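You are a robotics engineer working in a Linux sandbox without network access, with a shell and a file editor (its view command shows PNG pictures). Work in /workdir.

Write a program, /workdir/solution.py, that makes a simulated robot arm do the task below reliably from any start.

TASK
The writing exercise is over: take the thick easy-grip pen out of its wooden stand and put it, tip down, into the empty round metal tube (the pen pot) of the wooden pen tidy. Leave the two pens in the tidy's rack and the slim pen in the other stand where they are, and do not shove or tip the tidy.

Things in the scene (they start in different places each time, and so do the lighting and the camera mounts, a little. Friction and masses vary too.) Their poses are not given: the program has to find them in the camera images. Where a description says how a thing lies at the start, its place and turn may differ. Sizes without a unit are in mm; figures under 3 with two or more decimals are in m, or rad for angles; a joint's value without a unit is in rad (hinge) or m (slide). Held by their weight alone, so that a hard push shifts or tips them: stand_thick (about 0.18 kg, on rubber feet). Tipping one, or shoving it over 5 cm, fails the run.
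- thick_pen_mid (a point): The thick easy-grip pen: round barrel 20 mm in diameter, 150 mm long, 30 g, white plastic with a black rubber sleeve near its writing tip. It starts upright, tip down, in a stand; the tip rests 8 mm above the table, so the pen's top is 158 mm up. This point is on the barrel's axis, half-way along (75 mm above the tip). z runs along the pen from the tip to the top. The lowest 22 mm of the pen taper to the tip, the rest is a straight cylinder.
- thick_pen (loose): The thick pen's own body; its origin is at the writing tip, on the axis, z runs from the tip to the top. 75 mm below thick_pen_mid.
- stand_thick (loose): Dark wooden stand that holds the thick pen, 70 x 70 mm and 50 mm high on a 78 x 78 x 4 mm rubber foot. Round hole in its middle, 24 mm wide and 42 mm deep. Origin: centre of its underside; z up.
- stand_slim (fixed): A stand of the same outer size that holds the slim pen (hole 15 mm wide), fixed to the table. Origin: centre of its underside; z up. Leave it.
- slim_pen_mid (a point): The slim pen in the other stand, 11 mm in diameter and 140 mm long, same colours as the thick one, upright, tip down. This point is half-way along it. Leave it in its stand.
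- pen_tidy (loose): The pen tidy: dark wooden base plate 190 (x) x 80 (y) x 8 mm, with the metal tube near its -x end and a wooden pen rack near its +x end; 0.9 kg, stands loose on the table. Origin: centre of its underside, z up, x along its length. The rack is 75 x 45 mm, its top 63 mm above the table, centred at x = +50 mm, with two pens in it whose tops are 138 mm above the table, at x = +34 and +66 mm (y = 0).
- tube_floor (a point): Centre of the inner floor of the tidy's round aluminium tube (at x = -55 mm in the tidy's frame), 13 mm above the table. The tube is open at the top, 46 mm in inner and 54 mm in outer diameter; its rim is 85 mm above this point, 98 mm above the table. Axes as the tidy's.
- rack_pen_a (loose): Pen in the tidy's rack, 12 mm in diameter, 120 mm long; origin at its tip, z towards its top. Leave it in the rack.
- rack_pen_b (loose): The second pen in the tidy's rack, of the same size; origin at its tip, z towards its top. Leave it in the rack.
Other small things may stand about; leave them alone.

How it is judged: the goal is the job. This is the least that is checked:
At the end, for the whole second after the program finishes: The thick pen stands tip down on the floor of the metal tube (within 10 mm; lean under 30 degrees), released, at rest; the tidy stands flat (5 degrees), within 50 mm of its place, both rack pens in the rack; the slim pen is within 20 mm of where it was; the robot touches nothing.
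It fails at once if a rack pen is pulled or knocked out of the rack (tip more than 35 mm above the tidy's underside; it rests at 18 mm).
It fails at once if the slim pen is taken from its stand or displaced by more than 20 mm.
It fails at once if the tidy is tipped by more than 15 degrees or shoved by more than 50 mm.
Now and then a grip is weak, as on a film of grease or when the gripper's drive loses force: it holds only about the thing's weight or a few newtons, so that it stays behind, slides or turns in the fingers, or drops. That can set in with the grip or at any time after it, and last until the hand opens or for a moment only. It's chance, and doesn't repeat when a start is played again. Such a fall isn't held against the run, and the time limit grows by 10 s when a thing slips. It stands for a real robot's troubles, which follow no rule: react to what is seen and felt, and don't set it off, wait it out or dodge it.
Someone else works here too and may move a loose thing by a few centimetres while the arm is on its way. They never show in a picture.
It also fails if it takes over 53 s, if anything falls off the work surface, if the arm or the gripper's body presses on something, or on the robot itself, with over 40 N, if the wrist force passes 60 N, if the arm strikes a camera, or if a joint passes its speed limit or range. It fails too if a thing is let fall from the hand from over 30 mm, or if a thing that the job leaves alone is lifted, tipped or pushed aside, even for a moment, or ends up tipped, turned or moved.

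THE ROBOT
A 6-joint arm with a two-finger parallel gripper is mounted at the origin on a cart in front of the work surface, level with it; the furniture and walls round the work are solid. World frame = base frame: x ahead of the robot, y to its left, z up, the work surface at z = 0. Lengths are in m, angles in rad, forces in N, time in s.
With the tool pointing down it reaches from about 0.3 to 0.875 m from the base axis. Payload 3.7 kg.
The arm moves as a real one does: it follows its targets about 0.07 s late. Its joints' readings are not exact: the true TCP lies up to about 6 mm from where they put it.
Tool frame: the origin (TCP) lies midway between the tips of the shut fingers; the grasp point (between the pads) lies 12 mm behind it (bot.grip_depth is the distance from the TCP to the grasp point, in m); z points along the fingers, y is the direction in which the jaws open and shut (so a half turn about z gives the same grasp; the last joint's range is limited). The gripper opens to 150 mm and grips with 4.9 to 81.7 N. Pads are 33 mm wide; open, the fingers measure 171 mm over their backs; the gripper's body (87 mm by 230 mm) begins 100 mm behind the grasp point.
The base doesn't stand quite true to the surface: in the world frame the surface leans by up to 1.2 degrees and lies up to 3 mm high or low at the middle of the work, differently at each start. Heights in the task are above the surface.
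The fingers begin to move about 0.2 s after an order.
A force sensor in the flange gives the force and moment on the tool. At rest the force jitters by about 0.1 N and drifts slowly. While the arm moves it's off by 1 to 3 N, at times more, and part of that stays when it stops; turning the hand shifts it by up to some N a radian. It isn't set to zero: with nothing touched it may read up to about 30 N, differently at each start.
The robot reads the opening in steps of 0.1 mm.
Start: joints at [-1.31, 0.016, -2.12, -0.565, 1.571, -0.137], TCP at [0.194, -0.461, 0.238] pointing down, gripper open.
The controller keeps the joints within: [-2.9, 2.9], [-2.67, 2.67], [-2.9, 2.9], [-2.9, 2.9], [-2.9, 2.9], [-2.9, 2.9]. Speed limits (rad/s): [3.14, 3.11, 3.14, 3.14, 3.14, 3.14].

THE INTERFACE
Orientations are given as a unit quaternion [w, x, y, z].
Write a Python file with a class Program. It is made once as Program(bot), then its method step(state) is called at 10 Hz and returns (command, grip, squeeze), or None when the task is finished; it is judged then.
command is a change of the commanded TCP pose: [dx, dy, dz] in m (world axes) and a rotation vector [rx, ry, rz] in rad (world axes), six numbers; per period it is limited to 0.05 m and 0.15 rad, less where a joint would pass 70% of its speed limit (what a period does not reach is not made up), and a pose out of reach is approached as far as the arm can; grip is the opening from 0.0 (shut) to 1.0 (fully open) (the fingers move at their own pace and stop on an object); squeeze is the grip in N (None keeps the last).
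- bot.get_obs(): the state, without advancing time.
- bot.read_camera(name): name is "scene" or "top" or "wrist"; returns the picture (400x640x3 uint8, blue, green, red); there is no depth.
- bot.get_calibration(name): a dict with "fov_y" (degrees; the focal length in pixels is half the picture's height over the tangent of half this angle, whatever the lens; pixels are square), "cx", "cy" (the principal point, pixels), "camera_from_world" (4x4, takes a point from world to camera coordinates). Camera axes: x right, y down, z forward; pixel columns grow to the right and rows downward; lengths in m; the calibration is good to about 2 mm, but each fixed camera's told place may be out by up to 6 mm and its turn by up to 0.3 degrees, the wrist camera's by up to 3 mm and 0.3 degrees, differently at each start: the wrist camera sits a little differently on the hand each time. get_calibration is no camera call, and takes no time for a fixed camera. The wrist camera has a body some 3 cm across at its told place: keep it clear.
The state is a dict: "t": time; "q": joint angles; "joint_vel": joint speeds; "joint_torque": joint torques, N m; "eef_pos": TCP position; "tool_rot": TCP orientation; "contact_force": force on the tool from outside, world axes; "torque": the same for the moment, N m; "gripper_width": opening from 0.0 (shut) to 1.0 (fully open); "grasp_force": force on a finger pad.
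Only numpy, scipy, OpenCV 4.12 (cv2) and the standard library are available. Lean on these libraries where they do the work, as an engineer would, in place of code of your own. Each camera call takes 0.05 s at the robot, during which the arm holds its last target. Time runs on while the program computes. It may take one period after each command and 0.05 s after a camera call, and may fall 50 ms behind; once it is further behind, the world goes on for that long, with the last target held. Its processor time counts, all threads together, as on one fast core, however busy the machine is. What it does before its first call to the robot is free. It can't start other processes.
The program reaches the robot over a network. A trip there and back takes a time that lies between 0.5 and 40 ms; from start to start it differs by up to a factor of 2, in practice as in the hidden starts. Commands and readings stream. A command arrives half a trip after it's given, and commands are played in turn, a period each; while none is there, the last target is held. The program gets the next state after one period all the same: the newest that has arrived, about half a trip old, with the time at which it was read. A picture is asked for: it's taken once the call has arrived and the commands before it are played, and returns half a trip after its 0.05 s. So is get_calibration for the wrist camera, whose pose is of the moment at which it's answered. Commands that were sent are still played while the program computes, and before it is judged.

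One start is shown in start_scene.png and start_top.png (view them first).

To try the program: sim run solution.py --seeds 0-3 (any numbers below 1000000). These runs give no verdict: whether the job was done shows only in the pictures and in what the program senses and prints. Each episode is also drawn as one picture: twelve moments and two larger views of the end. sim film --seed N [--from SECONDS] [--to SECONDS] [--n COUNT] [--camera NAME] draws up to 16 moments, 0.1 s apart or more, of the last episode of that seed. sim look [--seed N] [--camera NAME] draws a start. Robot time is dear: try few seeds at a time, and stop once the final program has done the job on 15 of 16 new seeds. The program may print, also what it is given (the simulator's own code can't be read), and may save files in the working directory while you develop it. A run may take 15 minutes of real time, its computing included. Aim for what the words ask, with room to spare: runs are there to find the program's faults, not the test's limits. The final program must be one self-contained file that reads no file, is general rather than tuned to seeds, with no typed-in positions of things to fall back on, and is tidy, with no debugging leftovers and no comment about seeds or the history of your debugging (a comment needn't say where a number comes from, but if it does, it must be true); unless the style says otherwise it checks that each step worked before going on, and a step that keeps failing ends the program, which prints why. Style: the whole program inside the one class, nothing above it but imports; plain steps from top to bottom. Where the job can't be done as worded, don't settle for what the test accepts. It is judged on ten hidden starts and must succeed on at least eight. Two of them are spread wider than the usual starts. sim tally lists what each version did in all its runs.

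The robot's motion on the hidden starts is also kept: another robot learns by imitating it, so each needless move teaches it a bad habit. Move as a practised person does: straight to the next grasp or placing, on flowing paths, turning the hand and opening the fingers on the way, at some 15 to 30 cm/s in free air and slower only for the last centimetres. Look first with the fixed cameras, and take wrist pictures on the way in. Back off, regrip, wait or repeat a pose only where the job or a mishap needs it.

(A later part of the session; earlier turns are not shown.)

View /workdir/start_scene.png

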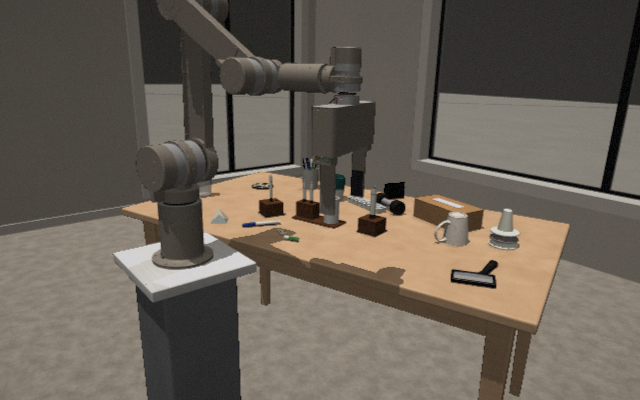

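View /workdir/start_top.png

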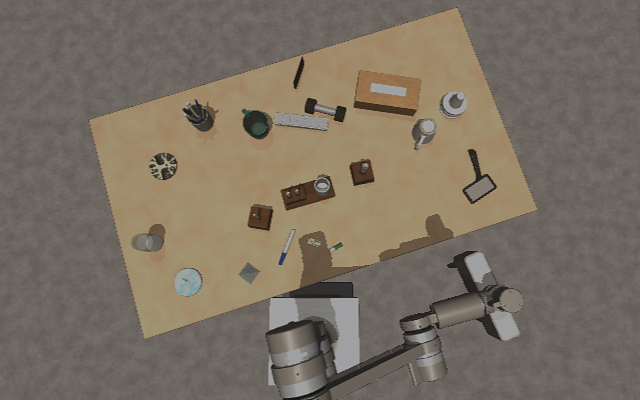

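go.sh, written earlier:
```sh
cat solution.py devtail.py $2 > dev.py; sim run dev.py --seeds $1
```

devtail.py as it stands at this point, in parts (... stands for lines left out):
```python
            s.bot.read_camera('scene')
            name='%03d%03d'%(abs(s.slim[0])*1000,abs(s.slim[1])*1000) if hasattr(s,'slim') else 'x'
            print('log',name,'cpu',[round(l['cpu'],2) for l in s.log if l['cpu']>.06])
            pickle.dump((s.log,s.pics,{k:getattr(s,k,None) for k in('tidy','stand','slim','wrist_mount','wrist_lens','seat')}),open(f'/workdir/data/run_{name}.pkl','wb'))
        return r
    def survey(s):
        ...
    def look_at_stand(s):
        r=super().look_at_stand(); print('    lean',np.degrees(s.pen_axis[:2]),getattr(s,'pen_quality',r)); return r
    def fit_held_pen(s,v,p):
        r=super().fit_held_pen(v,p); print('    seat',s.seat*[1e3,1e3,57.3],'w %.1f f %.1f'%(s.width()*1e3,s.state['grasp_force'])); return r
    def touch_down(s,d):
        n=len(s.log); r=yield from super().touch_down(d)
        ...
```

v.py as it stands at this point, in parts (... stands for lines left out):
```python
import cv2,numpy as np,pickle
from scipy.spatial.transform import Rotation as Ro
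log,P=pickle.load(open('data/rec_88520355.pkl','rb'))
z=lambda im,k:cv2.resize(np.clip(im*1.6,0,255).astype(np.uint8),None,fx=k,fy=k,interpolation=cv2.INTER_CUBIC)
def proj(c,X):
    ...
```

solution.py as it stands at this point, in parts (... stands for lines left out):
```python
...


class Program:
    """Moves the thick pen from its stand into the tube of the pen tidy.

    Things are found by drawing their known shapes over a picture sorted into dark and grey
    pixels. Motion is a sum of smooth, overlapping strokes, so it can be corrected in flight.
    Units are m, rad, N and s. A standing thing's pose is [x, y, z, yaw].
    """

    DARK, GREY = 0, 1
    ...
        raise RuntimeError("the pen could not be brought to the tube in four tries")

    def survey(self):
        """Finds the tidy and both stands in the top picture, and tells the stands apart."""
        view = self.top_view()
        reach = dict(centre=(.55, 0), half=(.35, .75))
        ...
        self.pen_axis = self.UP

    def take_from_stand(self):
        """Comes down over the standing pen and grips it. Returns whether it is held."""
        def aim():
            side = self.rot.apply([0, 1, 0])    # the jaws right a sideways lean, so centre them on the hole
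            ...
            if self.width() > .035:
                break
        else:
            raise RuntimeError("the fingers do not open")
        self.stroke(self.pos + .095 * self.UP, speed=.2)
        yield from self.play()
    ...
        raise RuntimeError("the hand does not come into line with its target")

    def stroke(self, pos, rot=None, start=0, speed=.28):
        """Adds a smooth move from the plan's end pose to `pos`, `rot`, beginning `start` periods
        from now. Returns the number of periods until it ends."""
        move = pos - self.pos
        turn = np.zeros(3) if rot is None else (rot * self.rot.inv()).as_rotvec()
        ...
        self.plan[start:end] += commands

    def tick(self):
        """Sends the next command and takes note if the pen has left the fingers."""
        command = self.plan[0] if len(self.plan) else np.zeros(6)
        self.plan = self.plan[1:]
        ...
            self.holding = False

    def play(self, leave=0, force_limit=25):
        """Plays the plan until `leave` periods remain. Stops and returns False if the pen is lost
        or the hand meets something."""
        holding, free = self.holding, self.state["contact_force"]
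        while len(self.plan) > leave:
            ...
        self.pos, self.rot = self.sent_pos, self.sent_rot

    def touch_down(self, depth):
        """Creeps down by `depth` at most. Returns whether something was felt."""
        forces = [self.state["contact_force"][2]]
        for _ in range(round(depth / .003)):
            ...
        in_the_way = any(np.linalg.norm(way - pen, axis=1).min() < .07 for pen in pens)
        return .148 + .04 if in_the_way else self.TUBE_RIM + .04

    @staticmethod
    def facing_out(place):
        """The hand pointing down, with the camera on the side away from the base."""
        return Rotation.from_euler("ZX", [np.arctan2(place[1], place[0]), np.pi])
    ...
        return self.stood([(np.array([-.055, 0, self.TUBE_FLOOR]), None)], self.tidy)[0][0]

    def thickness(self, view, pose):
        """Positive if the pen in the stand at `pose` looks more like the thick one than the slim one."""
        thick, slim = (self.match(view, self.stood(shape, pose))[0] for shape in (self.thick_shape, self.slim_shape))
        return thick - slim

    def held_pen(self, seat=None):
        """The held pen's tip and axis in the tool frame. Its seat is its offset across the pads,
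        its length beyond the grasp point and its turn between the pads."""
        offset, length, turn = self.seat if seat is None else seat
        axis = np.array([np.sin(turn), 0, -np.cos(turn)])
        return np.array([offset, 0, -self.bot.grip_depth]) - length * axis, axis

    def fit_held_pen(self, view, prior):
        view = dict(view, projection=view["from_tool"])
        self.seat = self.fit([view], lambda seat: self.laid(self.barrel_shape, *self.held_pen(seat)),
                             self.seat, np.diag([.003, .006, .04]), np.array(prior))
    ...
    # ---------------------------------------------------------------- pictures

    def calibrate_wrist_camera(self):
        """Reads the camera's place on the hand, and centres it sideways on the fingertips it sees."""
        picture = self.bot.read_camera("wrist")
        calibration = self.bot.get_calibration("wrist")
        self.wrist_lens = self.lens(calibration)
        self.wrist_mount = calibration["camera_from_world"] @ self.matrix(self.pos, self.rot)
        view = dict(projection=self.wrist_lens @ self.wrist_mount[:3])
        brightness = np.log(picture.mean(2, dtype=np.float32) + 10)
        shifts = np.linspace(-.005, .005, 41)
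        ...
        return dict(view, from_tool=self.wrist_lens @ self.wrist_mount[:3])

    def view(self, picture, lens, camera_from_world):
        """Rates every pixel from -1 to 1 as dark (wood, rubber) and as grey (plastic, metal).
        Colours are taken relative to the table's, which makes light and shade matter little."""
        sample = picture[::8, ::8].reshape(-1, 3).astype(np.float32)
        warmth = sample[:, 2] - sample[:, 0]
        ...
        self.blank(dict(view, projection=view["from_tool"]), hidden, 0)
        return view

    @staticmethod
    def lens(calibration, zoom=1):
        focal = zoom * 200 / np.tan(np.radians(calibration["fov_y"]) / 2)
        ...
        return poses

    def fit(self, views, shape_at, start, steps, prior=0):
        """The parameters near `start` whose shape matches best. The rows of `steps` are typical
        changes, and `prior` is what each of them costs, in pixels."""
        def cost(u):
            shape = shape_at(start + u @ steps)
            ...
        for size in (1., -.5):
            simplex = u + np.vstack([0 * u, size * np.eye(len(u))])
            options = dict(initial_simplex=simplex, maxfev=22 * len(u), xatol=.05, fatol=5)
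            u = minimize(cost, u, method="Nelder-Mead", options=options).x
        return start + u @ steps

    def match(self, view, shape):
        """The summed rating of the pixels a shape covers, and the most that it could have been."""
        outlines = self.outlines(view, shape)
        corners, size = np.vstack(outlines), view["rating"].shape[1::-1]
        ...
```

```bash
cd /workdir; cp solution.py v1.py; cat > head.py <<'E'
import itertools

import cv2
import numpy as np
from scipy.interpolate import CubicHermiteSpline
from scipy.optimize import minimize
from scipy.spatial.transform import Rotation


class Program:
    """Moves the thick pen from its stand into the tube of the pen tidy.

    Things are found by drawing their known shapes over a picture sorted into dark and grey
    pixels. Motion is a sum of smooth, overlapping strokes, so it can be corrected in flight.
    Units are m, rad, N and s. A standing thing's pose is [x, y, z, yaw].
    """

    DARK, GREY = 0, 1
    UP = np.array([0., 0., 1.])
    PERIOD = .1
    FULL_OPENING, OPENING, SQUEEZE = .150, .070, 20.
    GRASP_LENGTH = .115     # from the pen's tip to the grasp point
    LEAN = .06              # the pen is set down leaning, so that it settles where the camera sees it
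    STAND_FLOOR, TUBE_FLOOR, TUBE_RIM, SLIM_TOP, THICK_TOP = .008, .013, .098, .148, .158
    LINKS = (.2746, .0682, .4156, .3268, .2126, .2768)    # shoulder height and offset, arm links, tool
    FLANGE_TURN = Rotation.from_matrix([[0, -1, 0], [0, 0, -1], [1, 0, 0]])
    CELL, MAP_CORNER, MAP_SIZE = .004, (0., -.9), (250, 450)    # the plan view of the arm's reach

    def __init__(self, bot):
        cv2.setNumThreads(1)
        self.bot = bot
        dark, grey = self.DARK, self.GREY
        self.pen_shape = [(self.rod(0, .022, .001, .009), grey), (self.rod(.022, .054, .010), dark),
                          (self.rod(.054, .133, .010), grey), (self.rod(.133, .150, .0058), grey)]
        self.barrel_shape = self.pen_shape[2:]
        self.stand_shape = [(self.box(.078, .078, 0, .004), dark), (self.box(.070, .070, .004, .050), dark)]
        self.thick_shape = self.stand_shape + self.laid(self.barrel_shape, self.STAND_FLOOR * self.UP, self.UP)
        self.slim_shape = self.stand_shape + [(self.rod(.058, self.SLIM_TOP, .0055), grey)]
        self.tidy_shape = [(self.box(.190, .080, 0, .008), dark),
                           (self.box(.075, .045, .008, .063) + [.050, 0, 0], dark),
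                           (self.rod(.008, self.TUBE_RIM, .027) - [.055, 0, 0], grey),
                           (self.rod(.068, .138, .006) + [.034, 0, 0], grey),
                           (self.rod(.068, .138, .006) + [.066, 0, 0], grey)]
        self.plan = np.zeros((0, 6))    # the commands still to be sent
        self.opening = self.OPENING
        self.holding = False
        self.job = self.do_job()

    def step(self, state):
        self.state = state
        try:
            return next(self.job, None)
        except RuntimeError as reason:
            print(f"Stopped at {state['t']:.1f} s: {reason}.")
            return None

    # ---------------------------------------------------------------- the job

    def do_job(self):
        self.sent_pos = self.start_pos = self.state["eef_pos"]
        self.sent_rot = Rotation.from_quat(self.state["tool_rot"], scalar_first=True)
        self.calibrate_wrist_camera()
        self.survey()
        place = "stand"
        for _ in range(4):
            yield from self.take_from_stand() if place == "stand" else self.take_from_table()
            for _ in range(3):
                if self.holding:
                    yield from self.put_in_tube()
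            if self.holding:
                raise RuntimeError("the pen does not go into the tube")
            place = yield from self.find_pen()
            print(f"{self.state['t']:.1f} s: the pen is seen {'on' if place == 'table' else 'in'} the {place}.")
            if place == "tube":
                return
        raise RuntimeError("the pen is not in the tube after four tries")

    def survey(self):
        """Finds the tidy and both stands in the top picture, and tells the stands apart."""
        view = self.top_view()
        guess = self.search(view, self.tidy_shape, (.01, .06), np.radians(range(0, 360, 15)))[0]
        self.tidy, quality = self.fit_standing(view, self.tidy_shape, guess)
        if quality < .4:
            raise RuntimeError("the top camera does not find the tidy")
        self.blank(view, self.stood(self.tidy_shape, self.tidy), -1)
        guesses = self.search(view, self.thick_shape, (.04, .10), np.radians(range(0, 90, 18)), count=3)
        stands = sorted((self.fit_standing(view, self.thick_shape, g) for g in guesses), key=lambda fit: fit[1])[-2:]
        if stands[0][1] < .3:
            raise RuntimeError("the top camera does not find both stands")
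        self.slim, self.stand = sorted((pose for pose, _ in stands), key=lambda pose: self.thickness(view, pose))
        self.pen_tip, self.pen_axis = self.stand[:3] + self.STAND_FLOOR * self.UP, self.UP
        self.blank(view, self.stood(self.slim_shape, self.slim) + self.stood(self.thick_shape, self.stand), -1)
        self.clutter = (self.plan_view(view, view["rating"].max(2), .01) > 0).astype(np.uint8)

    def take_from_stand(self):
        """Comes down over the standing pen and grips it."""
        rot = self.hand(self.bearing(self.stand))
        side = rot.apply([0, 1, 0])

        def aim():      # the jaws right a sideways lean, so they are centred on the hole
            grasp = self.pen_tip + self.GRASP_LENGTH * self.pen_axis - self.bot.grip_depth * self.UP
            return grasp - side * ((grasp - self.stand[:3]) @ side), rot

        def look():
            return self.look_at_stand(self.wrist_view())

        self.opening, self.placing_yaw = self.OPENING, None
        if not (yield from self.arrive(aim, look, .075, max(self.pos[2], self.THICK_TOP + .035))):
            return
        self.stroke(aim()[0], speed=.16)
        if not (yield from self.play(leave=3, force_limit=12)) or not look() or self.miss(aim) > .012:
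            return
        self.stroke(np.r_[aim()[0][:2], self.pos[2]])
        yield from self.grip()

    def grip(self):
        """Shuts the fingers, once more if they press too weakly, and sees how the pen sits in them."""
        yield from self.play(leave=3)
        for second_try in (False, True):
            if second_try:
                print(f"{self.state['t']:.1f} s: the grip is weak.")
                yield from self.open_fingers(.034)
            self.opening, touching = 0., 0
            for _ in range(15):
                yield from self.tick()
                touching += self.width() < .024
                firm = touching and self.state["grasp_force"] > self.SQUEEZE / 2
                if firm or touching > 3:
                    break
            if not .016 < self.width() < .024:
                return
            if firm:
                break
        to_tool = self.rot.inv()
        x, _, z = to_tool.apply(self.pen_axis)
        turn = np.arctan2(x, -z)
        x, _, z = to_tool.apply(self.pen_tip - self.pos) + self.bot.grip_depth * self.UP
        self.seat = np.array([x * np.cos(turn) + z * np.sin(turn), z * np.cos(turn) - x * np.sin(turn), turn])
        self.holding = True
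        self.fit_held_pen(self.wrist_view(), prior=(20, 20, 10))

    def put_in_tube(self):
        """Carries the pen to the tube, lowers it until the floor is felt and lets go."""
        slanted = self.placing_yaw is not None
        yaw = self.placing_yaw if slanted else self.bearing(self.tube_floor())

        def aim():
            rot = self.hand(yaw, self.seat[2] + (0 if slanted else self.LEAN))
            return self.tube_floor() - rot.apply(self.held_pen()[0]), rot

        def look():
            view = self.wrist_view()
            self.fit_held_pen(view, prior=(100, 2, 5))
            return self.look_at_tidy(view)

        in_the_way = slanted or self.pens_between(self.pos, self.tube_floor())
        rise = (self.SLIM_TOP if in_the_way else self.TUBE_RIM) + .04 - self.TUBE_FLOOR
        hover = self.TUBE_RIM + .035 - self.TUBE_FLOOR
        if slanted:
            if not (yield from self.arrive(lambda: self.stepped_back(*aim()), look, rise, aim()[0][2] + rise)):
                return
            over = self.stroke(aim()[0] + rise * self.UP, aim()[1]) - 3
        else:
            if not (yield from self.arrive(aim, look, hover, aim()[0][2] + rise)):
                return
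            over = 0
        self.stroke(aim()[0] + .012 * self.UP, start=over, speed=.16)
        if not (yield from self.play(leave=1, force_limit=12)):
            return
        if not slanted and look() and self.miss(aim) > .012:
            return
        yield from self.touch_down(self.pos[2] - aim()[0][2] + .014)
        self.holding = False
        yield from self.open_fingers(self.OPENING)

    def find_pen(self):
        """Lifts the empty hand clear and returns where the pen is: "tube", "stand" or "table"."""
        self.opening = self.OPENING
        upright = self.rot.apply(self.UP)[2] < -.97
        clear = np.r_[self.pos[:2], max(self.pos[2], self.THICK_TOP + (.04 if upright else .08))]
        risen = self.stroke(clear, speed=.2)
        if not upright:
            self.stroke(clear, self.hand(self.bearing(clear)), start=risen - 2)
        yield from self.play()
        yield from self.open_fingers(self.OPENING)
        place = yield from self.spot_pen(self.wrist_view)
        if not place:       # take the arm out of the top camera's way
            risen = self.stroke(np.r_[self.pos[:2], self.start_pos[2]])
            self.stroke(self.start_pos, self.hand(self.bearing(self.start_pos)), start=risen - 3)
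            yield from self.play()
            place = yield from self.spot_pen(self.top_view)
        if not place:
            raise RuntimeError("neither the wrist camera nor the top camera sees the pen")
        return place

    def spot_pen(self, camera):
        """Where one camera sees the pen, or None. A pen on the table is watched until it lies still."""
        view = camera()
        if self.look_at_tidy(view) and self.pen_in_tube(view):
            return "tube"
        if self.look_at_stand(view):
            return "stand"
        before = np.full(3, np.inf)
        for _ in range(10):
            if not self.look_for_fallen_pen(view):
                return None
            if np.linalg.norm((self.pen_tip - before)[:2]) < .006:
                return "table"
            before = self.pen_tip
            yield from self.tick()
            yield from self.tick()
            view = camera()
        raise RuntimeError("the pen keeps rolling")

    # ---------------------------------------------------------------- picking up a fallen pen

    def take_from_table(self):
        """Grips the fallen pen with the hand slanted towards its tip, so that it can be turned upright."""
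        sign, tilt, length, self.opening, self.placing_yaw = self.choose_grasp()

        def aim():
            return self.fallen_grasp(sign, tilt, length)[:2]

        def look():
            return self.look_for_fallen_pen(self.wrist_view(), near=True)

        if not (yield from self.arrive(aim, look, .08, max(self.pos[2], self.THICK_TOP + .05))):
            return
        if not (yield from self.play(force_limit=12)) or not look():
            return
        pos, rot = aim()
        self.stroke(np.r_[pos[:2], self.pos[2]], rot)
        self.stroke(pos + .012 * self.UP, start=1, speed=.12)
        if not (yield from self.play(leave=1, force_limit=12)):
            return
        on_table = pos[2] - self.stand[2] < .025
        if (yield from self.touch_down(.024 if on_table else .012)):
            self.stroke(self.pos + .001 * self.UP)
        yield from self.grip()

    def fallen_grasp(self, sign, tilt, length):
        """The hand's pose on the fallen pen, `length` from its tip and slanted by `tilt`, and the
        pen's turn between the pads. `sign` tells on which side the camera is."""
        rot = self.hand(self.bearing(sign * self.pen_axis), -sign * tilt)
        pos = self.pen_tip + length * self.pen_axis + rot.apply(self.bot.grip_depth * self.UP)
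        pos[2] = max(pos[2], self.stand[2] + .0165 * np.sin(tilt) + .001)
        return pos, rot, sign * (np.arccos(self.pen_axis[2]) - tilt)

    def choose_grasp(self):
        """The grasp and the yaw over the tube that leave the arm most room."""
        heights = self.height_maps()
        options = []
        for sign, tilt in itertools.product((1, -1), np.radians(range(10, 60, 10))):
            grasps = [(self.crowding(heights, *self.fallen_grasp(sign, tilt, length)[:2], opening)
                       + 100 * abs(length - .120) - 100 * opening, length, opening)
                      for length in (.110, .120, .135) for opening in (.034, .050)]
            cost, length, opening = min(grasps)
            if cost == np.inf:
                continue
            pos, rot, turn = self.fallen_grasp(sign, tilt, length)
            joints = self.inverse(pos, rot)
            cost += np.abs(joints - self.state["q"]).max() + 4 * turn ** 2
            for yaw in np.radians(range(0, 360, 30)):
                rot = self.hand(yaw, turn)
                pos = self.tube_floor() + length * self.UP + rot.apply(self.bot.grip_depth * self.UP)
                crowding = self.crowding(heights, pos, rot, self.OPENING)
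                if crowding < np.inf and self.reachable(*self.stepped_back(pos + .175 * self.UP, rot)):
                    swing = np.abs(self.inverse(pos, rot) - joints).max()
                    options.append((cost + crowding + swing, sign, tilt, length, opening, yaw))
        if not options:
            raise RuntimeError("the fallen pen lies where the hand has no room to take it")
        return min(options)[1:]

    def height_maps(self):
        """Plan views of how high things stand, with a small and with a wide margin round them."""
        _, blobs, sizes, _ = cv2.connectedComponentsWithStats(cv2.morphologyEx(self.clutter, cv2.MORPH_OPEN, None))
        half_widths = self.CELL * cv2.distanceTransform(self.clutter, cv2.DIST_L2, 3)
        heights = np.zeros(self.clutter.shape, np.float32)
        for blob, area in enumerate(sizes[1:, cv2.CC_STAT_AREA] * self.CELL ** 2, 1):
            if area < .05:      # anything larger is the floor; other things count as twice as high as wide
                heights[blobs == blob] = min(.17, 4 * half_widths[blobs == blob].max())
        for points, _ in sorted(self.known_things(), key=lambda part: part[0][:, 2].max()):
            outline = np.round((points[:, :2] - self.MAP_CORNER) / self.CELL).astype(np.int32)
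            cv2.fillConvexPoly(heights, cv2.convexHull(outline), points[:, 2].max() - self.stand[2])
        return [cv2.dilate(heights, cv2.getStructuringElement(cv2.MORPH_ELLIPSE, (n, n))) for n in (3, 11)]

    def crowding(self, heights, pos, rot, opening):
        """How close the hand and wrist come to things: infinite if they touch or the pose is out of reach."""
        if not self.reachable(pos, rot):
            return np.inf

        def lattice(*spans):
            return np.stack(np.meshgrid(*(np.linspace(*span) for span in spans)), -1).reshape(-1, 3)

        finger = lattice((-.0165, .0165, 5), (0, 1, 3), (-.11, 0, 12))
        finger[:, 1] = opening / 2 + finger[:, 1] * (.011 - .2 * finger[:, 2])
        hand = np.vstack([finger, finger * [1, -1, 1], lattice((-.044, .044, 7), (-.115, .115, 19), (-.19, -.11, 6)),
                          lattice((.055, .095, 3), (-.02, .03, 3), (-.23, -.19, 3)),
                          lattice((-.05, .05, 4), (-.05, .05, 4), (-.35, -.19, 6))])
        q = self.inverse(pos, rot)
        wrist = lattice((-.055, .055, 3), (-.16, .055, 8), (-.27, .055, 12))
        points = pos + np.vstack([rot.apply(hand), rot.apply(-self.LINKS[5] * self.UP)
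                                  + Rotation.from_euler("ZY", [q[0], q[1] - q[2] + q[3]]).apply(wrist)])
        cells = np.round((points[:, :2] - self.MAP_CORNER) / self.CELL).astype(int)
        column, row = np.clip(cells, 0, np.array(self.MAP_SIZE) - 1).T
        above = points[:, 2] - self.stand[2]
        if (above < heights[0][row, column] - .002).any() or above[2 * len(finger):].min() < .025:
            return np.inf
        return .2 * np.sum((above < heights[1][row, column] + .015) & (heights[1][row, column] > 0))

    def stepped_back(self, pos, rot):
        """A pose further back, from which the camera on a slanted hand sees what is under the pen."""
        return pos - .17 * rot.apply(self.UP) * [1, 1, 0], rot

    # ---------------------------------------------------------------- moving

    @property
    def pos(self):
        """Where the planned strokes end."""
        return self.sent_pos + self.plan[:, :3].sum(0)

    @property
    def rot(self):
        """The hand's orientation when the planned strokes end."""
        rot = self.sent_rot
        for turn in self.plan[self.plan[:, 3:].any(1), 3:]:
            rot = Rotation.from_rotvec(turn) * rot
        return rot

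    def arrive(self, aim, look, hover, height):
        """Rises to `height`, crosses over and sinks to `hover` above the pose aim(), which look()
        keeps up to date. Returns True while still moving, so that the next stroke flows on."""
        start = 0
        if height > self.pos[2] + .003:
            start = self.stroke(np.r_[self.pos[:2], height]) - 3
        pos, rot = aim()
        far = self.miss(aim) > .15
        end = self.stroke(np.r_[pos[:2], self.pos[2]], rot, start)
        self.stroke(pos + hover * self.UP, start=max(start, end - (5 if far else 3)), speed=.16)
        if far:
            to_go = np.linalg.norm(np.cumsum(self.plan[::-1, :2], axis=0), axis=1)
            if not (yield from self.play(leave=np.sum(to_go < .13))):
                return False
            look()
            self.stroke(np.r_[aim()[0][:2], self.pos[2]])
            self.stroke(np.r_[self.pos[:2], max(self.pos[2], aim()[0][2] + hover)])
        for attempt in range(4):
            if not (yield from self.play(leave=0 if attempt else 3)):
                return False
            if not look():
                if attempt:
                    return False
                continue
            pos, rot = aim()
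            if self.miss(aim) < .010:
                self.stroke(np.r_[pos[:2], self.pos[2]], rot)
                return True
            self.stroke(pos + hover * self.UP, rot, speed=.2)
        return False

    def miss(self, aim):
        return np.linalg.norm((aim()[0] - self.pos)[:2])

    def stroke(self, pos, rot=None, start=0, speed=.28):
        """Adds a smooth move from the plan's end pose to `pos`, `rot`, beginning `start` periods
        from now. Returns the number of periods until it ends."""
        origin = self.pos
        move = pos - origin
        seconds = np.linalg.norm(move) / speed
        if np.linalg.norm(move) < 1e-5 and rot is None:
            return max(start, 3)
        if rot is not None:     # the hand turns as its joints would, which keeps them within range
            joints = self.inverse(origin, self.rot)
            swing = self.inverse(pos, rot) - joints
            if np.isnan(swing).any():
                raise RuntimeError("the target is out of reach")
            seconds = max(seconds, np.linalg.norm([swing[0], swing[1] - swing[2] + swing[3], *swing[4:]]) / 1.1)
        shares = np.convolve(np.ones(int(seconds / self.PERIOD) + 1), np.hanning(6)[1:-1])
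        progress = np.r_[0, np.cumsum(shares) / shares.sum()]
        path = origin + np.outer(progress, move)
        radii = np.linalg.norm(path[:, :2], axis=1)
        near = radii.argmin()   # bow the path outwards if it would pass too near the base
        bow = max(0., min(.36, radii[0], radii[-1]) - radii[near])
        path[:, :2] += np.outer(np.sin(np.pi * progress), bow * path[near, :2] / radii[near])
        turns = np.zeros((len(shares), 3))
        if rot is not None:
            rots = self.forward(joints + np.outer(progress, swing))[1]
            turns = (rots[1:] * rots[:-1].inv()).as_rotvec()
        return self.add(np.c_[np.diff(path, axis=0), turns], start)

    def add(self, commands, start=0):
        end = start + len(commands)
        self.plan = np.pad(self.plan, ((0, max(0, end - len(self.plan))), (0, 0)))
        self.plan[start:end] += commands
        return end

    def tick(self):
        """Sends the next command and takes note if the pen has left the fingers."""
        command = self.plan[0] if len(self.plan) else np.zeros(6)
        self.plan = self.plan[1:]
        self.sent_pos = self.sent_pos + command[:3]
        self.sent_rot = Rotation.from_rotvec(command[3:]) * self.sent_rot
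        yield command, self.opening / self.FULL_OPENING, self.SQUEEZE
        if self.holding and self.width() < .006:
            print(f"{self.state['t']:.1f} s: the pen has slipped out.")
            self.holding = False

    def play(self, leave=0, force_limit=25):
        """Plays the plan until `leave` periods remain. Stops and returns False if the pen is lost
        or the hand meets something."""
        holding, free = self.holding, self.state["contact_force"]
        while len(self.plan) > leave:
            yield from self.tick()
            if np.linalg.norm(self.state["contact_force"] - free) > force_limit:
                print(f"{self.state['t']:.1f} s: the hand has met something.")
                yield from self.ease_off()
                return False
            if self.holding != holding:
                self.plan = self.plan[:2] * np.array([[.6], [.25]])[:len(self.plan)]
                yield from self.play()
                return False
        return True

    def touch_down(self, depth):
        """Creeps down by `depth` at most. Returns whether something was felt."""
        forces = [self.state["contact_force"][2]]
        for _ in range(round(depth / .0025)):
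            self.add([[0, 0, -.0025, 0, 0, 0]])
            yield from self.tick()
            if self.state["contact_force"][2] - np.median(forces) > 4.5:
                yield from self.ease_off()
                return True
            forces.append(self.state["contact_force"][2])
        return False

    def ease_off(self):
        """Drops the plan and takes the target back to where the hand is."""
        self.plan = np.r_[self.state["eef_pos"] - self.sent_pos, 0, 0, 0][None]
        yield from self.tick()

    def open_fingers(self, opening):
        self.opening = opening
        for _ in range(15):
            if self.width() > .03:
                return
            yield from self.tick()
        raise RuntimeError("the fingers do not open")

    def width(self):
        return self.state["gripper_width"] * self.FULL_OPENING

    def pens_between(self, start, end):
        """Whether the slim pen or a rack pen stands near the straight way."""
        way = np.linspace(start[:2], end[:2], 50)
        pens = [self.slim[:2]] + [points[:, :2].mean(0) for points, _ in self.stood(self.tidy_shape[3:], self.tidy)]
        return any(np.linalg.norm(way - pen, axis=1).min() < .07 for pen in pens)

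    @staticmethod
    def bearing(point):
        return np.arctan2(point[1], point[0])

    @staticmethod
    def hand(yaw, tilt=0.):
        """The hand pointing down with its camera towards `yaw`, then tilted about the jaws' axis."""
        return Rotation.from_euler("ZXY", [yaw, np.pi, tilt])

    def forward(self, q):
        """The TCP's positions and the hand's orientations for rows of joint angles."""
        height, offset, upper, fore, wrist, tool = self.LINKS
        links = [Rotation.from_euler("ZY", np.c_[q[:, 0], pitch]) for pitch in np.cumsum(q[:, 1:4] * [1, -1, 1], 1).T]
        rot = links[2] * Rotation.from_euler("ZY", q[:, 4:] * [1, -1]) * self.FLANGE_TURN
        reach = links[0].apply([0, offset, upper]) + links[1].apply([0, 0, fore]) + links[2].apply([0, 0, wrist])
        return height * self.UP + reach + rot.apply([0, 0, tool]), rot

    def inverse(self, pos, rot):
        """The elbow-up joint angles for a pose; NaN if it is out of reach."""
        height, offset, upper, fore, wrist, tool = self.LINKS
        pointing = rot.apply(self.UP)
        centre = pos - tool * pointing
        with np.errstate(invalid="ignore"):
            base = self.bearing(centre) - np.arcsin(offset / np.hypot(*centre[:2]))
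            centre, pointing = Rotation.from_euler("z", -np.nan_to_num(base)).apply([centre, pointing])
            pitch, swivel = np.arctan2(-pointing[2], pointing[0]), np.arccos(-pointing[1])
            out, up = centre[0] - wrist * np.sin(pitch), centre[2] - wrist * np.cos(pitch) - height
            elbow = np.arccos((out ** 2 + up ** 2 - upper ** 2 - fore ** 2) / (2 * upper * fore))
        shoulder = np.arctan2(out, up) - np.arctan2(fore * np.sin(elbow), upper + fore * np.cos(elbow))
        flange = Rotation.from_euler("ZYZ", [np.nan_to_num(base), pitch, swivel])
        roll = -(flange.inv() * rot * self.FLANGE_TURN.inv()).as_rotvec()[1]
        return np.array([base, shoulder, -elbow, pitch - shoulder - elbow, swivel, roll])

    def reachable(self, pos, rot):
        """Whether a pose leaves the joints well clear of their limits, singularities and the arm itself."""
        q = self.inverse(pos, rot)
        return np.all((q > [-2.7, -1., -2.5, -2., .4, -2.7]) & (q < [2.7, 1.5, -.4, 2., 2.74, 2.7]))

    # ---------------------------------------------------------------- looking at things

    def look_at_stand(self, view):
        """Updates the thick pen's stand, and the pen if it stands there. Returns whether it does."""
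        pose = self.track(view, self.thick_shape, (.04, .10), self.stand)
        if pose is None:
            return False
        self.stand = pose

        def pen(lean):      # it leans about the mouth of the hole
            axis = np.r_[lean, 1] / np.linalg.norm(np.r_[lean, 1])
            return pose[:3] + .045 * self.UP - (.045 - self.STAND_FLOOR) * axis, axis

        lean = self.fit(view, lambda x: self.laid(self.barrel_shape, *pen(x)), np.zeros(2), .05 * np.eye(2), 5)
        barrel = self.laid(self.barrel_shape, *pen(lean))
        if np.linalg.norm(lean) > .25 or self.quality(view, barrel) < .55 or self.seen(view, barrel) < .4:
            return False
        self.pen_tip, self.pen_axis = pen(lean)
        return True

    def look_at_tidy(self, view):
        """Updates the tidy. Returns whether it was seen."""
        pose = self.track(view, self.tidy_shape, (.02, .06), self.tidy)
        if pose is not None:
            self.tidy = pose
        return pose is not None

    def pen_in_tube(self, view):
        """Whether some lean of the pen on the tube's rim explains grey that the empty tidy does not."""
        tidy, floor = self.stood(self.tidy_shape, self.tidy), self.tube_floor()
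        view = dict(view, rating=view["rating"].copy())
        self.blank(view, [part for part in tidy if part[1] == self.GREY], 0, margin=.002)
        upper = [(self.rod(.090, .133, .010), self.GREY), self.pen_shape[3]]
        focal = np.linalg.norm(view["projection"][0, :3] - view["projection"][0, :3] @ view["projection"][2, :3]
                               * view["projection"][2, :3])
        pixel = np.linalg.norm(view["eye"] - floor - .13 * self.UP) / focal
        for angle, shift in itertools.product(np.radians(range(0, 360, 15)), (-.008, 0, .008, .016)):
            out = np.array([np.cos(angle), np.sin(angle), 0])
            pen = self.laid(upper, floor - shift * out, (.013 + shift) * out + .085 * self.UP)
            score, most = self.match(view, pen)
            if score * pixel ** 2 > .007 ** 2 and score > .6 * most:
                return True
        return False

    def look_for_fallen_pen(self, view, near=False):
        """Updates the pen if it is seen lying, anywhere or `near` its last place. Returns whether it is."""
        view = dict(view, rating=view["rating"].copy())
        clutter = cv2.warpPerspective(cv2.dilate(self.clutter, np.ones((3, 3))), self.plan_warp(view, .01),
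                                      view["rating"].shape[1::-1], flags=cv2.INTER_NEAREST)
        view["rating"][clutter > 0] = view["rating"][clutter > 0].clip(max=0)
        self.blank(view, self.known_things(), 0, margin=.002, own_colour=True)
        flat = self.laid(self.pen_shape, np.array([-.075, 0, 0]), np.array([1., 0, 0]))
        middle = self.pen_tip + .075 * self.pen_axis
        level = self.stand[2] + .010
        guesses = [np.r_[middle, self.bearing(self.pen_axis), np.arcsin(self.pen_axis[2])]] if near else []
        for x, y, _, yaw in self.search(view, flat, (level, level), np.radians(range(0, 360, 10)),
                                        middle if near else None, count=1 if near else 2):
            guesses.append(np.array([x, y, level, yaw, 0]))

        def pen(pose):
            axis = np.array([np.cos(pose[3]) * np.cos(pose[4]), np.sin(pose[3]) * np.cos(pose[4]), np.sin(pose[4])])
            return pose[:3] - .075 * axis, axis

        def shape(pose):
            return self.laid(self.pen_shape, *pen(pose))

        fits = []
        for guess in guesses:
            sight = view["eye"] - guess[:3]
            steps = np.diag([.005, .005, 0, .08, .1])
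            steps[2, :3] = .008 * sight / sight[2]
            fits.append(self.fit(view, shape, guess, steps, np.array([0, 0, 10, 0, 10])))
        pose = max(fits, key=lambda fit: self.match(view, shape(fit))[0])
        if self.quality(view, shape(pose)) < .6 or self.seen(view, shape(pose)) < (.45 if near else .65):
            return False
        self.pen_tip, self.pen_axis = pen(pose)
        return True

    def known_things(self):
        return (self.stood(self.stand_shape, self.stand) + self.stood(self.slim_shape, self.slim)
                + self.stood(self.tidy_shape, self.tidy))

    def tube_floor(self):
        return self.tidy[:3] + [-.055 * np.cos(self.tidy[3]), -.055 * np.sin(self.tidy[3]), self.TUBE_FLOOR]

    def thickness(self, view, pose):
        """Positive if the pen in the stand at `pose` looks more like the thick one than the slim one."""
        thick, slim = (self.match(view, self.stood(shape, pose))[0] for shape in (self.thick_shape, self.slim_shape))
        return thick - slim

    def held_pen(self, seat=None):
        """The held pen's tip and axis in the tool frame. Its seat is its offset across the pads,
        its length beyond the grasp point and its turn between the pads."""
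        offset, length, turn = self.seat if seat is None else seat
        axis, across = np.array([[np.sin(turn), 0, -np.cos(turn)], [np.cos(turn), 0, np.sin(turn)]])
        return offset * across - length * axis - self.bot.grip_depth * self.UP, axis

    def fit_held_pen(self, view, prior):
        shape = self.barrel_shape if abs(self.seat[2]) < .3 else self.pen_shape
        self.seat = self.fit(view["in_hand"], lambda seat: self.laid(shape, *self.held_pen(seat)),
                             self.seat, np.diag([.003, .006, .04]), np.array(prior))

    def track(self, view, shape, heights, pose):
        """Fits a standing thing again, searching the neighbourhood if it has been moved. Returns its
        pose, or None if too little of it is seen."""
        if self.seen(view, self.stood(shape, pose)) < .25:
            return None
        found, quality = self.fit_standing(view, shape, pose)
        if quality < .8:
            guess = self.search(view, shape, heights, pose[3] + np.radians(range(-45, 46, 15)), pose)[0]
            moved = self.fit_standing(view, shape, guess + [0, 0, pose[2], 0])
            found, quality = max((found, quality), moved, key=lambda fit: self.match(view, self.stood(shape, fit[0])))
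        return found if quality > .5 and self.seen(view, self.stood(shape, found)) > .35 else None

    def fit_standing(self, view, shape, pose):
        sight = view["eye"] - pose[:3]      # a change of height goes along the line of sight
        steps = np.diag([.005, .005, 0, .08])
        steps[2, :3] = .006 * sight / np.linalg.norm(sight)
        pose = self.fit(view, lambda x: self.stood(shape, x), pose, steps, np.array([0, 0, 20, 0]))
        return pose, self.quality(view, self.stood(shape, pose))

    # ---------------------------------------------------------------- pictures

    def calibrate_wrist_camera(self):
        """Reads the camera's place on the hand, and centres it sideways on the fingertips it sees."""
        picture = self.bot.read_camera("wrist")
        calibration = self.bot.get_calibration("wrist")
        self.wrist_lens = self.lens(calibration)
        self.wrist_mount = calibration["camera_from_world"] @ self.matrix(self.pos, self.rot)
        view = dict(projection=self.wrist_lens @ self.wrist_mount[:3])
        brightness = np.log(picture.mean(2, dtype=np.float32) + 10)
        shifts = np.linspace(-.005, .005, 41)
        found = []
        for side in (-1, 1):
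            x, y = np.meshgrid(np.linspace(-.01, .01, 30), side * self.width() / 2 + shifts)
            pixels = self.project(view, np.c_[x.ravel(), y.ravel(), np.zeros(x.size)]).astype(np.float32)
            across = cv2.remap(brightness, pixels.reshape(*x.shape, 2), None, cv2.INTER_LINEAR).mean(1)
            found.append(shifts[np.argmax(-side * np.gradient(across))])
        if abs(found[0] - found[1]) < .004:
            self.wrist_mount[:3, 3] += self.wrist_mount[:3, 1] * np.mean(found)

    def top_view(self):
        calibration = self.bot.get_calibration("top")
        picture = cv2.resize(self.bot.read_camera("top"), None, fx=2, fy=2)
        return self.view(picture, self.lens(calibration, zoom=2), calibration["camera_from_world"])

    def wrist_view(self):
        """A wrist picture with what the hand and its load hide rated as unknown. Its entry "in_hand"
        is the whole picture, in the tool frame."""
        before = self.bot.get_obs()
        picture = self.bot.read_camera("wrist")
        after = self.bot.get_obs()
        joints = CubicHermiteSpline(*([before[key], after[key]] for key in ("t", "q", "joint_vel")))
        pos, rot = self.forward(joints([max(before["t"], after["t"] - .05)]))    # when the camera call began
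        view = self.view(picture, self.wrist_lens, self.wrist_mount @ np.linalg.inv(self.matrix(pos[0], rot[0])))
        view["in_hand"] = dict(rating=view["rating"].copy(), projection=self.wrist_lens @ self.wrist_mount[:3])
        half = after["gripper_width"] * self.FULL_OPENING / 2
        hidden = [(self.box(.095, .25, -.112, -.108), None)]
        for side in (-1, 1):
            tip = self.box(.038, .015, .002, .002) + [0, side * (half + .0055), 0]
            root = self.box(.050, .036, -.11, -.11) + [0, side * (half + .016), 0]
            hidden.append((np.vstack([tip, root]), None))
        if self.holding:
            hidden += self.laid([(self.rod(0, .024, .003, .012), None), (self.rod(.022, .152, .012), None)],
                                *self.held_pen())
        self.blank(dict(view["in_hand"], rating=view["rating"]), hidden, 0)
        return view

    @staticmethod
    def view(picture, lens, camera_from_world):
        """Rates every pixel from -1 to 1 as dark (wood, rubber) and as grey (plastic, metal).
        Colours are taken relative to the table's, less the glare that the darkest pixels nearby show."""
        sample = picture[::8, ::8].reshape(-1, 3).astype(float)
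        warmth = sample[:, 2] - sample[:, 0]
        table = np.median(sample[warmth >= np.percentile(warmth, 75)], axis=0) + 1
        colours = cv2.multiply(picture, (*(1 / table), 0), dtype=cv2.CV_32F)
        darkest = cv2.resize(colours, None, fx=.25, fy=.25, interpolation=cv2.INTER_AREA).min(2)
        glare = np.clip(cv2.erode(darkest, np.ones((21, 21))) - .04, 0, .3)
        glare = cv2.resize(cv2.blur(glare, (9, 9)), picture.shape[1::-1])
        blue, green, red = ((channel - glare) / (1 - glare) for channel in cv2.split(colours))
        neutral = float(np.clip((table[2] - table[0]) / (table[2] + table[0]) / 2, .06, .11))
        dark = np.maximum(15 * (.24 - green), 30 * ((red - green) / (abs(red + green) + .02) - .08))
        grey = np.minimum(15 * (green - .16), 20 * ((blue - red) / (abs(blue + red) + .02) - neutral))
        return dict(rating=cv2.merge([dark, grey]).clip(-1, 1), projection=lens @ camera_from_world[:3],
                    eye=np.linalg.inv(camera_from_world)[:3, 3], focal=lens[0, 0])

    @staticmethod
    def lens(calibration, zoom=1):
        focal = zoom * 200 / np.tan(np.radians(calibration["fov_y"]) / 2)
        column, row = zoom * calibration["cx"] - .5, zoom * calibration["cy"] - .5
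        return np.array([[focal, 0, column], [0, focal, row], [0, 0, 1]])

    @staticmethod
    def matrix(pos, rot):
        return np.vstack([np.c_[rot.as_matrix(), pos], [0, 0, 0, 1]])

    def plan_warp(self, view, level):
        """The homography from the plan view's cells, at the height `level`, to a picture's pixels."""
        x, y = self.MAP_CORNER
        return view["projection"] @ [[self.CELL, 0, x], [0, self.CELL, y], [0, 0, level], [0, 0, 1]]

    def plan_view(self, view, image, level):
        return cv2.warpPerspective(image, self.plan_warp(view, level), self.MAP_SIZE,
                                   flags=cv2.INTER_LINEAR | cv2.WARP_INVERSE_MAP)

    # ---------------------------------------------------------------- matching shapes to pictures
    # A shape is a list of convex parts (corner points, colour), drawn in that order.

    def search(self, view, shape, levels, yaws, near=None, count=1):
        """Rough poses of a shape, anywhere or within 7 cm of `near`, from sliding it over the plan view.
        `levels` are the heights at which its dark and its grey parts mostly lie."""
        margin = 31
        low, high = np.zeros(2, int), np.array(self.MAP_SIZE)
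        if near is not None:
            reach = margin + round(.07 / self.CELL)
            centre = np.clip(np.round((near[:2] - self.MAP_CORNER) / self.CELL).astype(int), reach, high - reach)
            low, high = centre - reach, centre + reach + 1
        maps = [self.plan_view(view, rating, level)[low[1]:high[1], low[0]:high[0]]
                for rating, level in zip(cv2.split(view["rating"]), levels)]
        scores = []
        for yaw in yaws:
            template = np.zeros((2 * margin + 1, 2 * margin + 1, 2), np.float32)
            for points, colour in self.stood(shape, np.array([0, 0, 0, yaw])):
                outline = cv2.convexHull(np.round(points[:, :2] / self.CELL + margin).astype(np.int32))
                cv2.fillConvexPoly(template, outline, (1 - colour, colour))
            body = template.max(2)
            template -= .4 * (cv2.dilate(body, np.ones((7, 7))) - body)[..., None]
            scores.append(sum(cv2.matchTemplate(m, t, cv2.TM_CCORR) for m, t in zip(maps, cv2.split(template))))
        best, best_yaw = np.max(scores, 0), np.argmax(scores, 0)
        poses = []
        for _ in range(count):
            column, row = cv2.minMaxLoc(best)[3]
            place = self.MAP_CORNER + (low + [column, row] + margin) * self.CELL
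            poses.append(np.r_[place, 0, yaws[best_yaw[row, column]]])
            cv2.circle(best, (column, row), int(.07 / self.CELL), -1e9, -1)
        return poses

    def fit(self, view, shape_at, start, steps, prior):
        """The parameters near `start` whose shape matches best. The rows of `steps` are typical
        changes, and `prior` is what each of them costs, in pixels."""
        def cost(u):
            return np.sum(prior * u * u) - self.match(view, shape_at(start + u @ steps))[0]

        u = np.zeros(len(steps))
        for size in (1., -.5):
            simplex = u + np.vstack([np.zeros(len(u)), size * np.eye(len(u))])
            options = dict(initial_simplex=simplex, maxfev=22 * len(u), xatol=.05, fatol=5)
            u = minimize(cost, u, method="Nelder-Mead", options=options).x
        return start + u @ steps

    def match(self, view, shape):
        """The summed rating of the pixels a shape covers, and the most that it could have been."""
        outlines = self.outlines(view, shape)
        corners, size = np.vstack(outlines), view["rating"].shape[1::-1]
        low, high = np.clip([corners.min(0), corners.max(0) + 2], 0, size).astype(int)
        rating = view["rating"][low[1]:high[1], low[0]:high[0]].copy()
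        if not rating.size:
            return 0., 0.
        drawing = np.zeros_like(rating)
        for outline, (_, colour) in zip(outlines, shape):
            cv2.fillConvexPoly(drawing, (16 * (outline - low)).astype(np.int32), (1 - colour, colour), shift=4)
        return float(np.vdot(drawing, rating)), float(np.vdot(drawing, np.abs(rating)))

    def quality(self, view, shape):
        score, most = self.match(view, shape)
        return score / (most + 20)

    def seen(self, view, shape):
        """Roughly the share of a shape that is in the picture and not hidden."""
        return self.match(view, shape)[1] / (cv2.contourArea(cv2.convexHull(np.vstack(self.outlines(view, shape)))) + 1)

    def blank(self, view, shape, rating, margin=0., own_colour=False):
        """Gives the pixels under a shape one rating: for both colours, or for each part's own."""
        channels = cv2.split(view["rating"])
        for points, colour in shape:
            outline = self.outlines(view, [(points + margin * np.sign(points - points.mean(0)), colour)])[0]
            for channel in [channels[colour]] if own_colour else channels:
                cv2.fillConvexPoly(channel, outline.round().astype(np.int32), rating)
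        view["rating"][:] = cv2.merge(channels)

    def outlines(self, view, shape):
        return [cv2.convexHull(self.project(view, points).astype(np.float32))[:, 0] for points, _ in shape]

    @staticmethod
    def project(view, points):
        pixels = points @ view["projection"][:, :3].T + view["projection"][:, 3]
        return pixels[:, :2] / np.maximum(pixels[:, 2:], .03)

E
python3 - <<'E'
o=open('/workdir/v1.py').read();h=open('/workdir/head.py').read()
a=h.index("        focal = np.linalg.norm(view[");b=h.index("        for angle, shift in")
h=h[:a]+'''        pixel = np.linalg.norm(view["eye"] - floor - .13 * self.UP) / view["focal"]\n'''+h[b:]
open('/workdir/solution.py','w').write(h+o[o.index("    @staticmethod\n    def stood"):])
E
cat > devtail.py <<'E'

import pickle, time, traceback
Base = Program
class Spy:
    def __init__(s, bot, pics): s.b=bot; s.pics=pics; s.grip_depth=bot.grip_depth; s.get_obs=bot.get_obs; s.get_calibration=bot.get_calibration
    def read_camera(s, n):
        im=s.b.read_camera(n); s.pics.append(dict(n=n,im=im,st=s.b.get_obs())); return im
class Program(Base):
    def __init__(s, bot):
        np.set_printoptions(precision=1,suppress=True,linewidth=170)
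        s.pics=[]; s.log=[]; super().__init__(Spy(bot,s.pics)); s.endn=0
    def view(s,p,l,c):
        s.pics[-1].update(lens=l,cfw=c,known={k:np.copy(getattr(s,k)) for k in('tidy','stand','slim','seat','pen_tip','pen_axis','holding') if hasattr(s,k)}); return Base.view(p,l,c)
    def step(s, st):
        t=time.process_time()
        try: r=super().step(st) if not s.endn else None
        except Exception: print(traceback.format_exc()); r=None
        s.log.append(dict(st,cmd=r,cpu=time.process_time()-t))
        if r is None:
            s.wrist_view(); s.endn+=1
            if s.endn<4: return np.zeros(6),s.opening/.15,20
            s.bot.read_camera('scene')
            name='%03d%03d'%(abs(s.slim[0])*1000,abs(s.slim[1])*1000) if hasattr(s,'slim') else 'x'
            print('log',name,'cpu',[round(l['cpu'],2) for l in s.log if l['cpu']>.1])
            pickle.dump((s.log,s.pics,{k:getattr(s,k,None) for k in('tidy','stand','slim','wrist_mount','wrist_lens','seat','clutter')}),open(f'/workdir/data/run_{name}.pkl','wb'))
        return r
    def survey(s):
        super().survey(); print('survey',s.stand[:3]*1e3,s.slim[:3]*1e3,s.tube_floor()*1e3,'mount',np.linalg.inv(s.wrist_mount)[:3,3]*1e3)
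    def thickness(s,v,p):
        r=super().thickness(v,p); print('thickness',round(r),end='; '); return r
    def track(s,v,sh,h,p):
        r=super().track(v,sh,h,p); n='tidy ' if sh is s.tidy_shape else 'stand'
        if r is None: print('%.1f'%s.state['t'],n,'not seen %.2f'%s.seen(v,s.stood(sh,p)))
        else: print('%.1f'%s.state['t'],n,(r-p)[:3]*1e3,'z %.1f q %.2f seen %.2f'%(r[2]*1e3,s.quality(v,s.stood(sh,r)),s.seen(v,s.stood(sh,r))))
        return r
    def look_for_fallen_pen(s,v,near=False):
        r=super().look_for_fallen_pen(v,near); sh=s.laid(s.pen_shape,s.pen_tip,s.pen_axis); print('%.1f'%s.state['t'],'fallen',r,(s.pen_tip+.12*s.pen_axis)*1e3,np.degrees([s.bearing(s.pen_axis),np.arcsin(s.pen_axis[2])]),'q %.2f seen %.2f'%(s.quality(v,sh),s.seen(v,sh))); return r
    def choose_grasp(s):
        r=super().choose_grasp(); print('grasp',np.array(r)*[1,57.3,1e3,1e3,57.3]); return r
    def fit_held_pen(s,v,prior):
        o=s.seat; super().fit_held_pen(v,prior)
        if prior[0]<50 or np.abs((s.seat-o)*[1e3,1e3,57.3]).max()>2: print('    seat',o*[1e3,1e3,57.3],'->',s.seat*[1e3,1e3,57.3],'w %.1f f %.1f'%(s.width()*1e3,s.state['grasp_force']))
    def touch_down(s,d):
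        n=len(s.log); r=yield from super().touch_down(d)
        print('touch',r,np.array([l['contact_force'][2] for l in s.log[n:]]+[s.state['contact_force'][2]]),'tip-floor',(s.state['eef_pos']+s.rot.apply(s.held_pen()[0])-s.tube_floor())*1e3 if s.holding else s.state['eef_pos']*1e3); return r
E
cat > t3.py <<'E'
import pickle,numpy as np
from solution import *
s=Program(None);log,P=pickle.load(open('data/rec_88520355.pkl','rb'))
Q=np.array([l['q'] for l in log]);p,r=s.forward(Q)
print(abs(p-[l['eef_pos'] for l in log]).max(),max(abs(s.inverse(p[i],r[i])-Q[i]).max() for i in range(len(Q))))
E
python3 t3.py; sh go.sh 5-6 | grep -v drawn; sh go.sh 9-10 | grep -v drawn
```

```text
7.341578218383882e-05 1.6653345369377348e-15
seed 5: ran (11.91 s, 0.37 s of it while the program computed)
  peaks (forces smoothed over 0.04 s; joint_speed as a share of its limit): {'wrist_N': 3.12, 'joint_speed': 0.24}
  printed:
    thickness -203; thickness 107; survey [507.2 -44.2  -4.1] [608.5 259.1  -3.9] [ 465.4 -318.4    9.8] mount [  73.5    5.2 -206.7]
    2.0 stand [ 2.1  1.  -8.2] z -12.2 q 0.95 seen 0.95
    2.5 stand [-1.1 -3.3  1.5] z -10.7 q 0.98 seen 0.94
    3.2 stand [-0.6 -0.1  1.9] z -8.8 q 1.00 seen 0.56
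    4.1 tidy  [ 1.4 -3.8  1.9] z -1.3 q 0.98 seen 0.41
    4.1 stand [-0.3 -1.  -0.6] z -9.5 q 0.98 seen 0.82
    4.1 s: the pen is seen in the stand.
    4.6 stand [-0.   0.1 -0.9] z -10.3 q 0.99 seen 0.86
    5.1 stand [0.5 0.6 2.5] z -7.8 q 0.99 seen 0.61
    6.0 tidy  [ 0.1 -0.2 -0.2] z -1.5 q 0.98 seen 0.42
    6.0 stand [-0.6 -0.7 -0.5] z -8.3 q 0.98 seen 0.85
    6.0 s: the pen is seen in the stand.
    6.5 stand [ 0.1 -0.  -1.3] z -9.6 q 0.98 seen 0.85
    7.0 stand [0.2 0.8 0.2] z -9.4 q 0.99 seen 0.62
    7.9 tidy  [-0.1  0.5  0.7] z -0.9 q 0.98 seen 0.42
    7.9 stand [-0.2 -0.6  0.1] z -9.3 q 0.98 seen 0.85
    7.9 s: the pen is seen in the stand.
    8.4 stand [ 0.  -0.1 -1.3] z -10.6 q 0.98 seen 0.86
    8.9 stand [0.5 0.8 3.5] z -7.1 q 0.99 seen 0.61
    9.8 tidy  [-0.1  0.1  0.6] z -0.3 q 0.98 seen 0.42
    9.8 stand [-0.5 -0.8 -0.5] z -7.6 q 0.98 seen 0.85
    9.8 s: the pen is seen in the stand.
    Stopped at 9.8 s: the pen is not in the tube after four tries.
    log 608259 cpu [0.93, 0.16, 0.14, 0.13, 0.26, 0.16, 0.15, 0.26, 0.11, 0.13, 0.24, 0.14, 0.12, 0.22]
seed 6: ran (12.16 s, 0.38 s of it while the program computed)
  peaks (forces smoothed over 0.04 s; joint_speed as a share of its limit): {'wrist_N': 3.11, 'joint_speed': 0.21}
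  printed:
    thickness -200; thickness 117; survey [558.1 -17.6  -0.5] [601.  346.4  -2.5] [ 455.1 -159.1   12.2] mount [  73.5    6.3 -206.8]
    2.2 stand [-3.7 -2.9  0.4] z -0.1 q 0.89 seen 0.95
    2.7 stand [-0.5  1.1 -5.8] z -5.9 q 0.95 seen 0.95
    3.4 stand [-0.7  0.2  0.4] z -5.6 q 0.99 seen 0.56
    4.3 tidy  not seen 0.32
    4.3 stand [-0.6 -0.5 -2.5] z -8.0 q 0.98 seen 0.79
    4.3 s: the pen is seen in the stand.
    4.7 stand [0.3 0.1 0.1] z -7.9 q 0.98 seen 0.79
    5.3 stand [0.2 0.3 1.4] z -6.4 q 0.99 seen 0.56
    6.2 tidy  not seen 0.32
    6.2 stand [-0.6 -0.4 -2. ] z -8.4 q 0.98 seen 0.78
    6.2 s: the pen is seen in the stand.
    6.6 stand [0.1 0.1 0.6] z -7.8 q 0.98 seen 0.79
    7.2 stand [0.7 0.2 2.4] z -5.4 q 0.99 seen 0.56
    8.1 tidy  not seen 0.32
    8.1 stand [-0.7 -0.1 -3.1] z -8.5 q 0.98 seen 0.79
    8.1 s: the pen is seen in the stand.
    8.5 stand [ 0.2 -0.1  0.3] z -8.2 q 0.98 seen 0.79
    9.1 stand [0.6 0.4 2.5] z -5.7 q 0.98 seen 0.57
    10.0 tidy  not seen 0.32
    10.0 stand [-0.4 -0.4 -1.7] z -7.5 q 0.97 seen 0.80
    10.0 s: the pen is seen in the stand.
    Stopped at 10.0 s: the pen is not in the tube after four tries.
    log 600346 cpu [0.89, 0.14, 0.16, 0.17, 0.25, 0.14, 0.16, 0.25, 0.13, 0.13, 0.23, 0.14, 0.14, 0.25]
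2 run
seed 9: ran (11.31 s, 0.19 s of it while the program computed)
  peaks (forces smoothed over 0.04 s; joint_speed as a share of its limit): {'wrist_N': 3.13, 'joint_speed': 0.27}
  printed:
    thickness -157; thickness 130; survey [ 455.4 -107.8   -2.7] [ 489.7 -323.5   -0.2] [561.4 154.2   8.6] mount [  73.5    4.7 -206.8]
    1.7 stand [-7.2 -0.5 -1.4] z -4.1 q 0.90 seen 0.94
    2.2 stand [-1.2 -3.   0.1] z -4.0 q 0.93 seen 0.88
    2.8 stand [-1.5 -1.6 -2.5] z -6.5 q 0.99 seen 0.54
    3.7 tidy  not seen 0.09
    3.7 stand [-0.2 -0.2  0. ] z -6.5 q 0.97 seen 0.74
    3.7 s: the pen is seen in the stand.
    4.1 stand [ 0.1 -0.1 -0.4] z -6.9 q 0.96 seen 0.77
    4.7 stand [0.1 0.3 0.9] z -6.0 q 0.98 seen 0.56
    5.5 tidy  not seen 0.09
    5.5 stand [-0.3  0.  -1.7] z -7.8 q 0.96 seen 0.77
    5.5 s: the pen is seen in the stand.
    5.9 stand [ 0.   0.3 -2.8] z -10.6 q 0.96 seen 0.79
    6.5 stand [0.4 0.1 4.1] z -6.5 q 0.99 seen 0.56
    7.4 tidy  not seen 0.09
    7.4 stand [-0.3 -0.4 -1. ] z -7.5 q 0.96 seen 0.77
    7.4 s: the pen is seen in the stand.
    7.8 stand [-0.  -0.1 -1.8] z -9.3 q 0.97 seen 0.78
    8.3 stand [0.3 0.3 1.9] z -7.3 q 0.98 seen 0.56
    9.2 tidy  not seen 0.09
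    9.2 stand [-0.3 -0.4  0.6] z -6.7 q 0.96 seen 0.77
    9.2 s: the pen is seen in the stand.
    Stopped at 9.2 s: the pen is not in the tube after four tries.
    log 489323 cpu [0.87, 0.17, 0.13, 0.14, 0.13, 0.15, 0.13, 0.12, 0.14, 0.13, 0.11, 0.12, 0.16, 0.15]
seed 10: ran (11.43 s, 0.17 s of it while the program computed)
  peaks (forces smoothed over 0.04 s; joint_speed as a share of its limit): {'wrist_N': 3.14, 'joint_speed': 0.25}
  printed:
    thickness -138; thickness 182; survey [492.3 -55.9  -1.3] [ 591.4 -239.9   -3.2] [431.8 236.    8.4] mount [  73.5    8.1 -206.7]
    1.8 stand [-2.4 -4.3 -3.1] z -4.4 q 0.91 seen 0.93
    2.4 stand [-0.8 -1.1 -0.8] z -5.3 q 0.94 seen 0.93
    3.0 stand [-0.9  0.1 -5.1] z -10.4 q 0.99 seen 0.63
    3.9 tidy  not seen 0.07
    3.9 stand [-0.3 -0.2 -0.6] z -10.9 q 0.98 seen 0.83
    3.9 s: the pen is seen in the stand.
    4.2 stand [ 0.2 -0.  -0. ] z -11.0 q 0.99 seen 0.85
    4.8 stand [0.2 0.4 1.7] z -9.3 q 0.99 seen 0.61
    5.7 tidy  not seen 0.07
    5.7 stand [-0.3 -0.4 -0.7] z -10.0 q 0.98 seen 0.84
    5.7 s: the pen is seen in the stand.
    6.1 stand [-0.3  0.1 -2.9] z -12.9 q 0.99 seen 0.85
    6.7 stand [0.4 0.3 2.1] z -10.8 q 0.99 seen 0.61
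    7.5 tidy  not seen 0.07
    7.5 stand [-0.  -0.4  0.1] z -10.7 q 0.98 seen 0.84
    7.5 s: the pen is seen in the stand.
    7.9 stand [-0.2  0.1 -1. ] z -11.7 q 0.98 seen 0.86
    8.5 stand [0.4 0.3 1.3] z -10.4 q 0.99 seen 0.62
    9.4 tidy  not seen 0.07
    9.4 stand [-0.4 -0.2 -1.4] z -11.8 q 0.98 seen 0.85
    9.4 s: the pen is seen in the stand.
    Stopped at 9.4 s: the pen is not in the tube after four tries.
    log 591239 cpu [0.83, 0.13, 0.13, 0.16, 0.15, 0.12, 0.14, 0.12, 0.11, 0.15, 0.12, 0.14, 0.14, 0.16]
2 run
```

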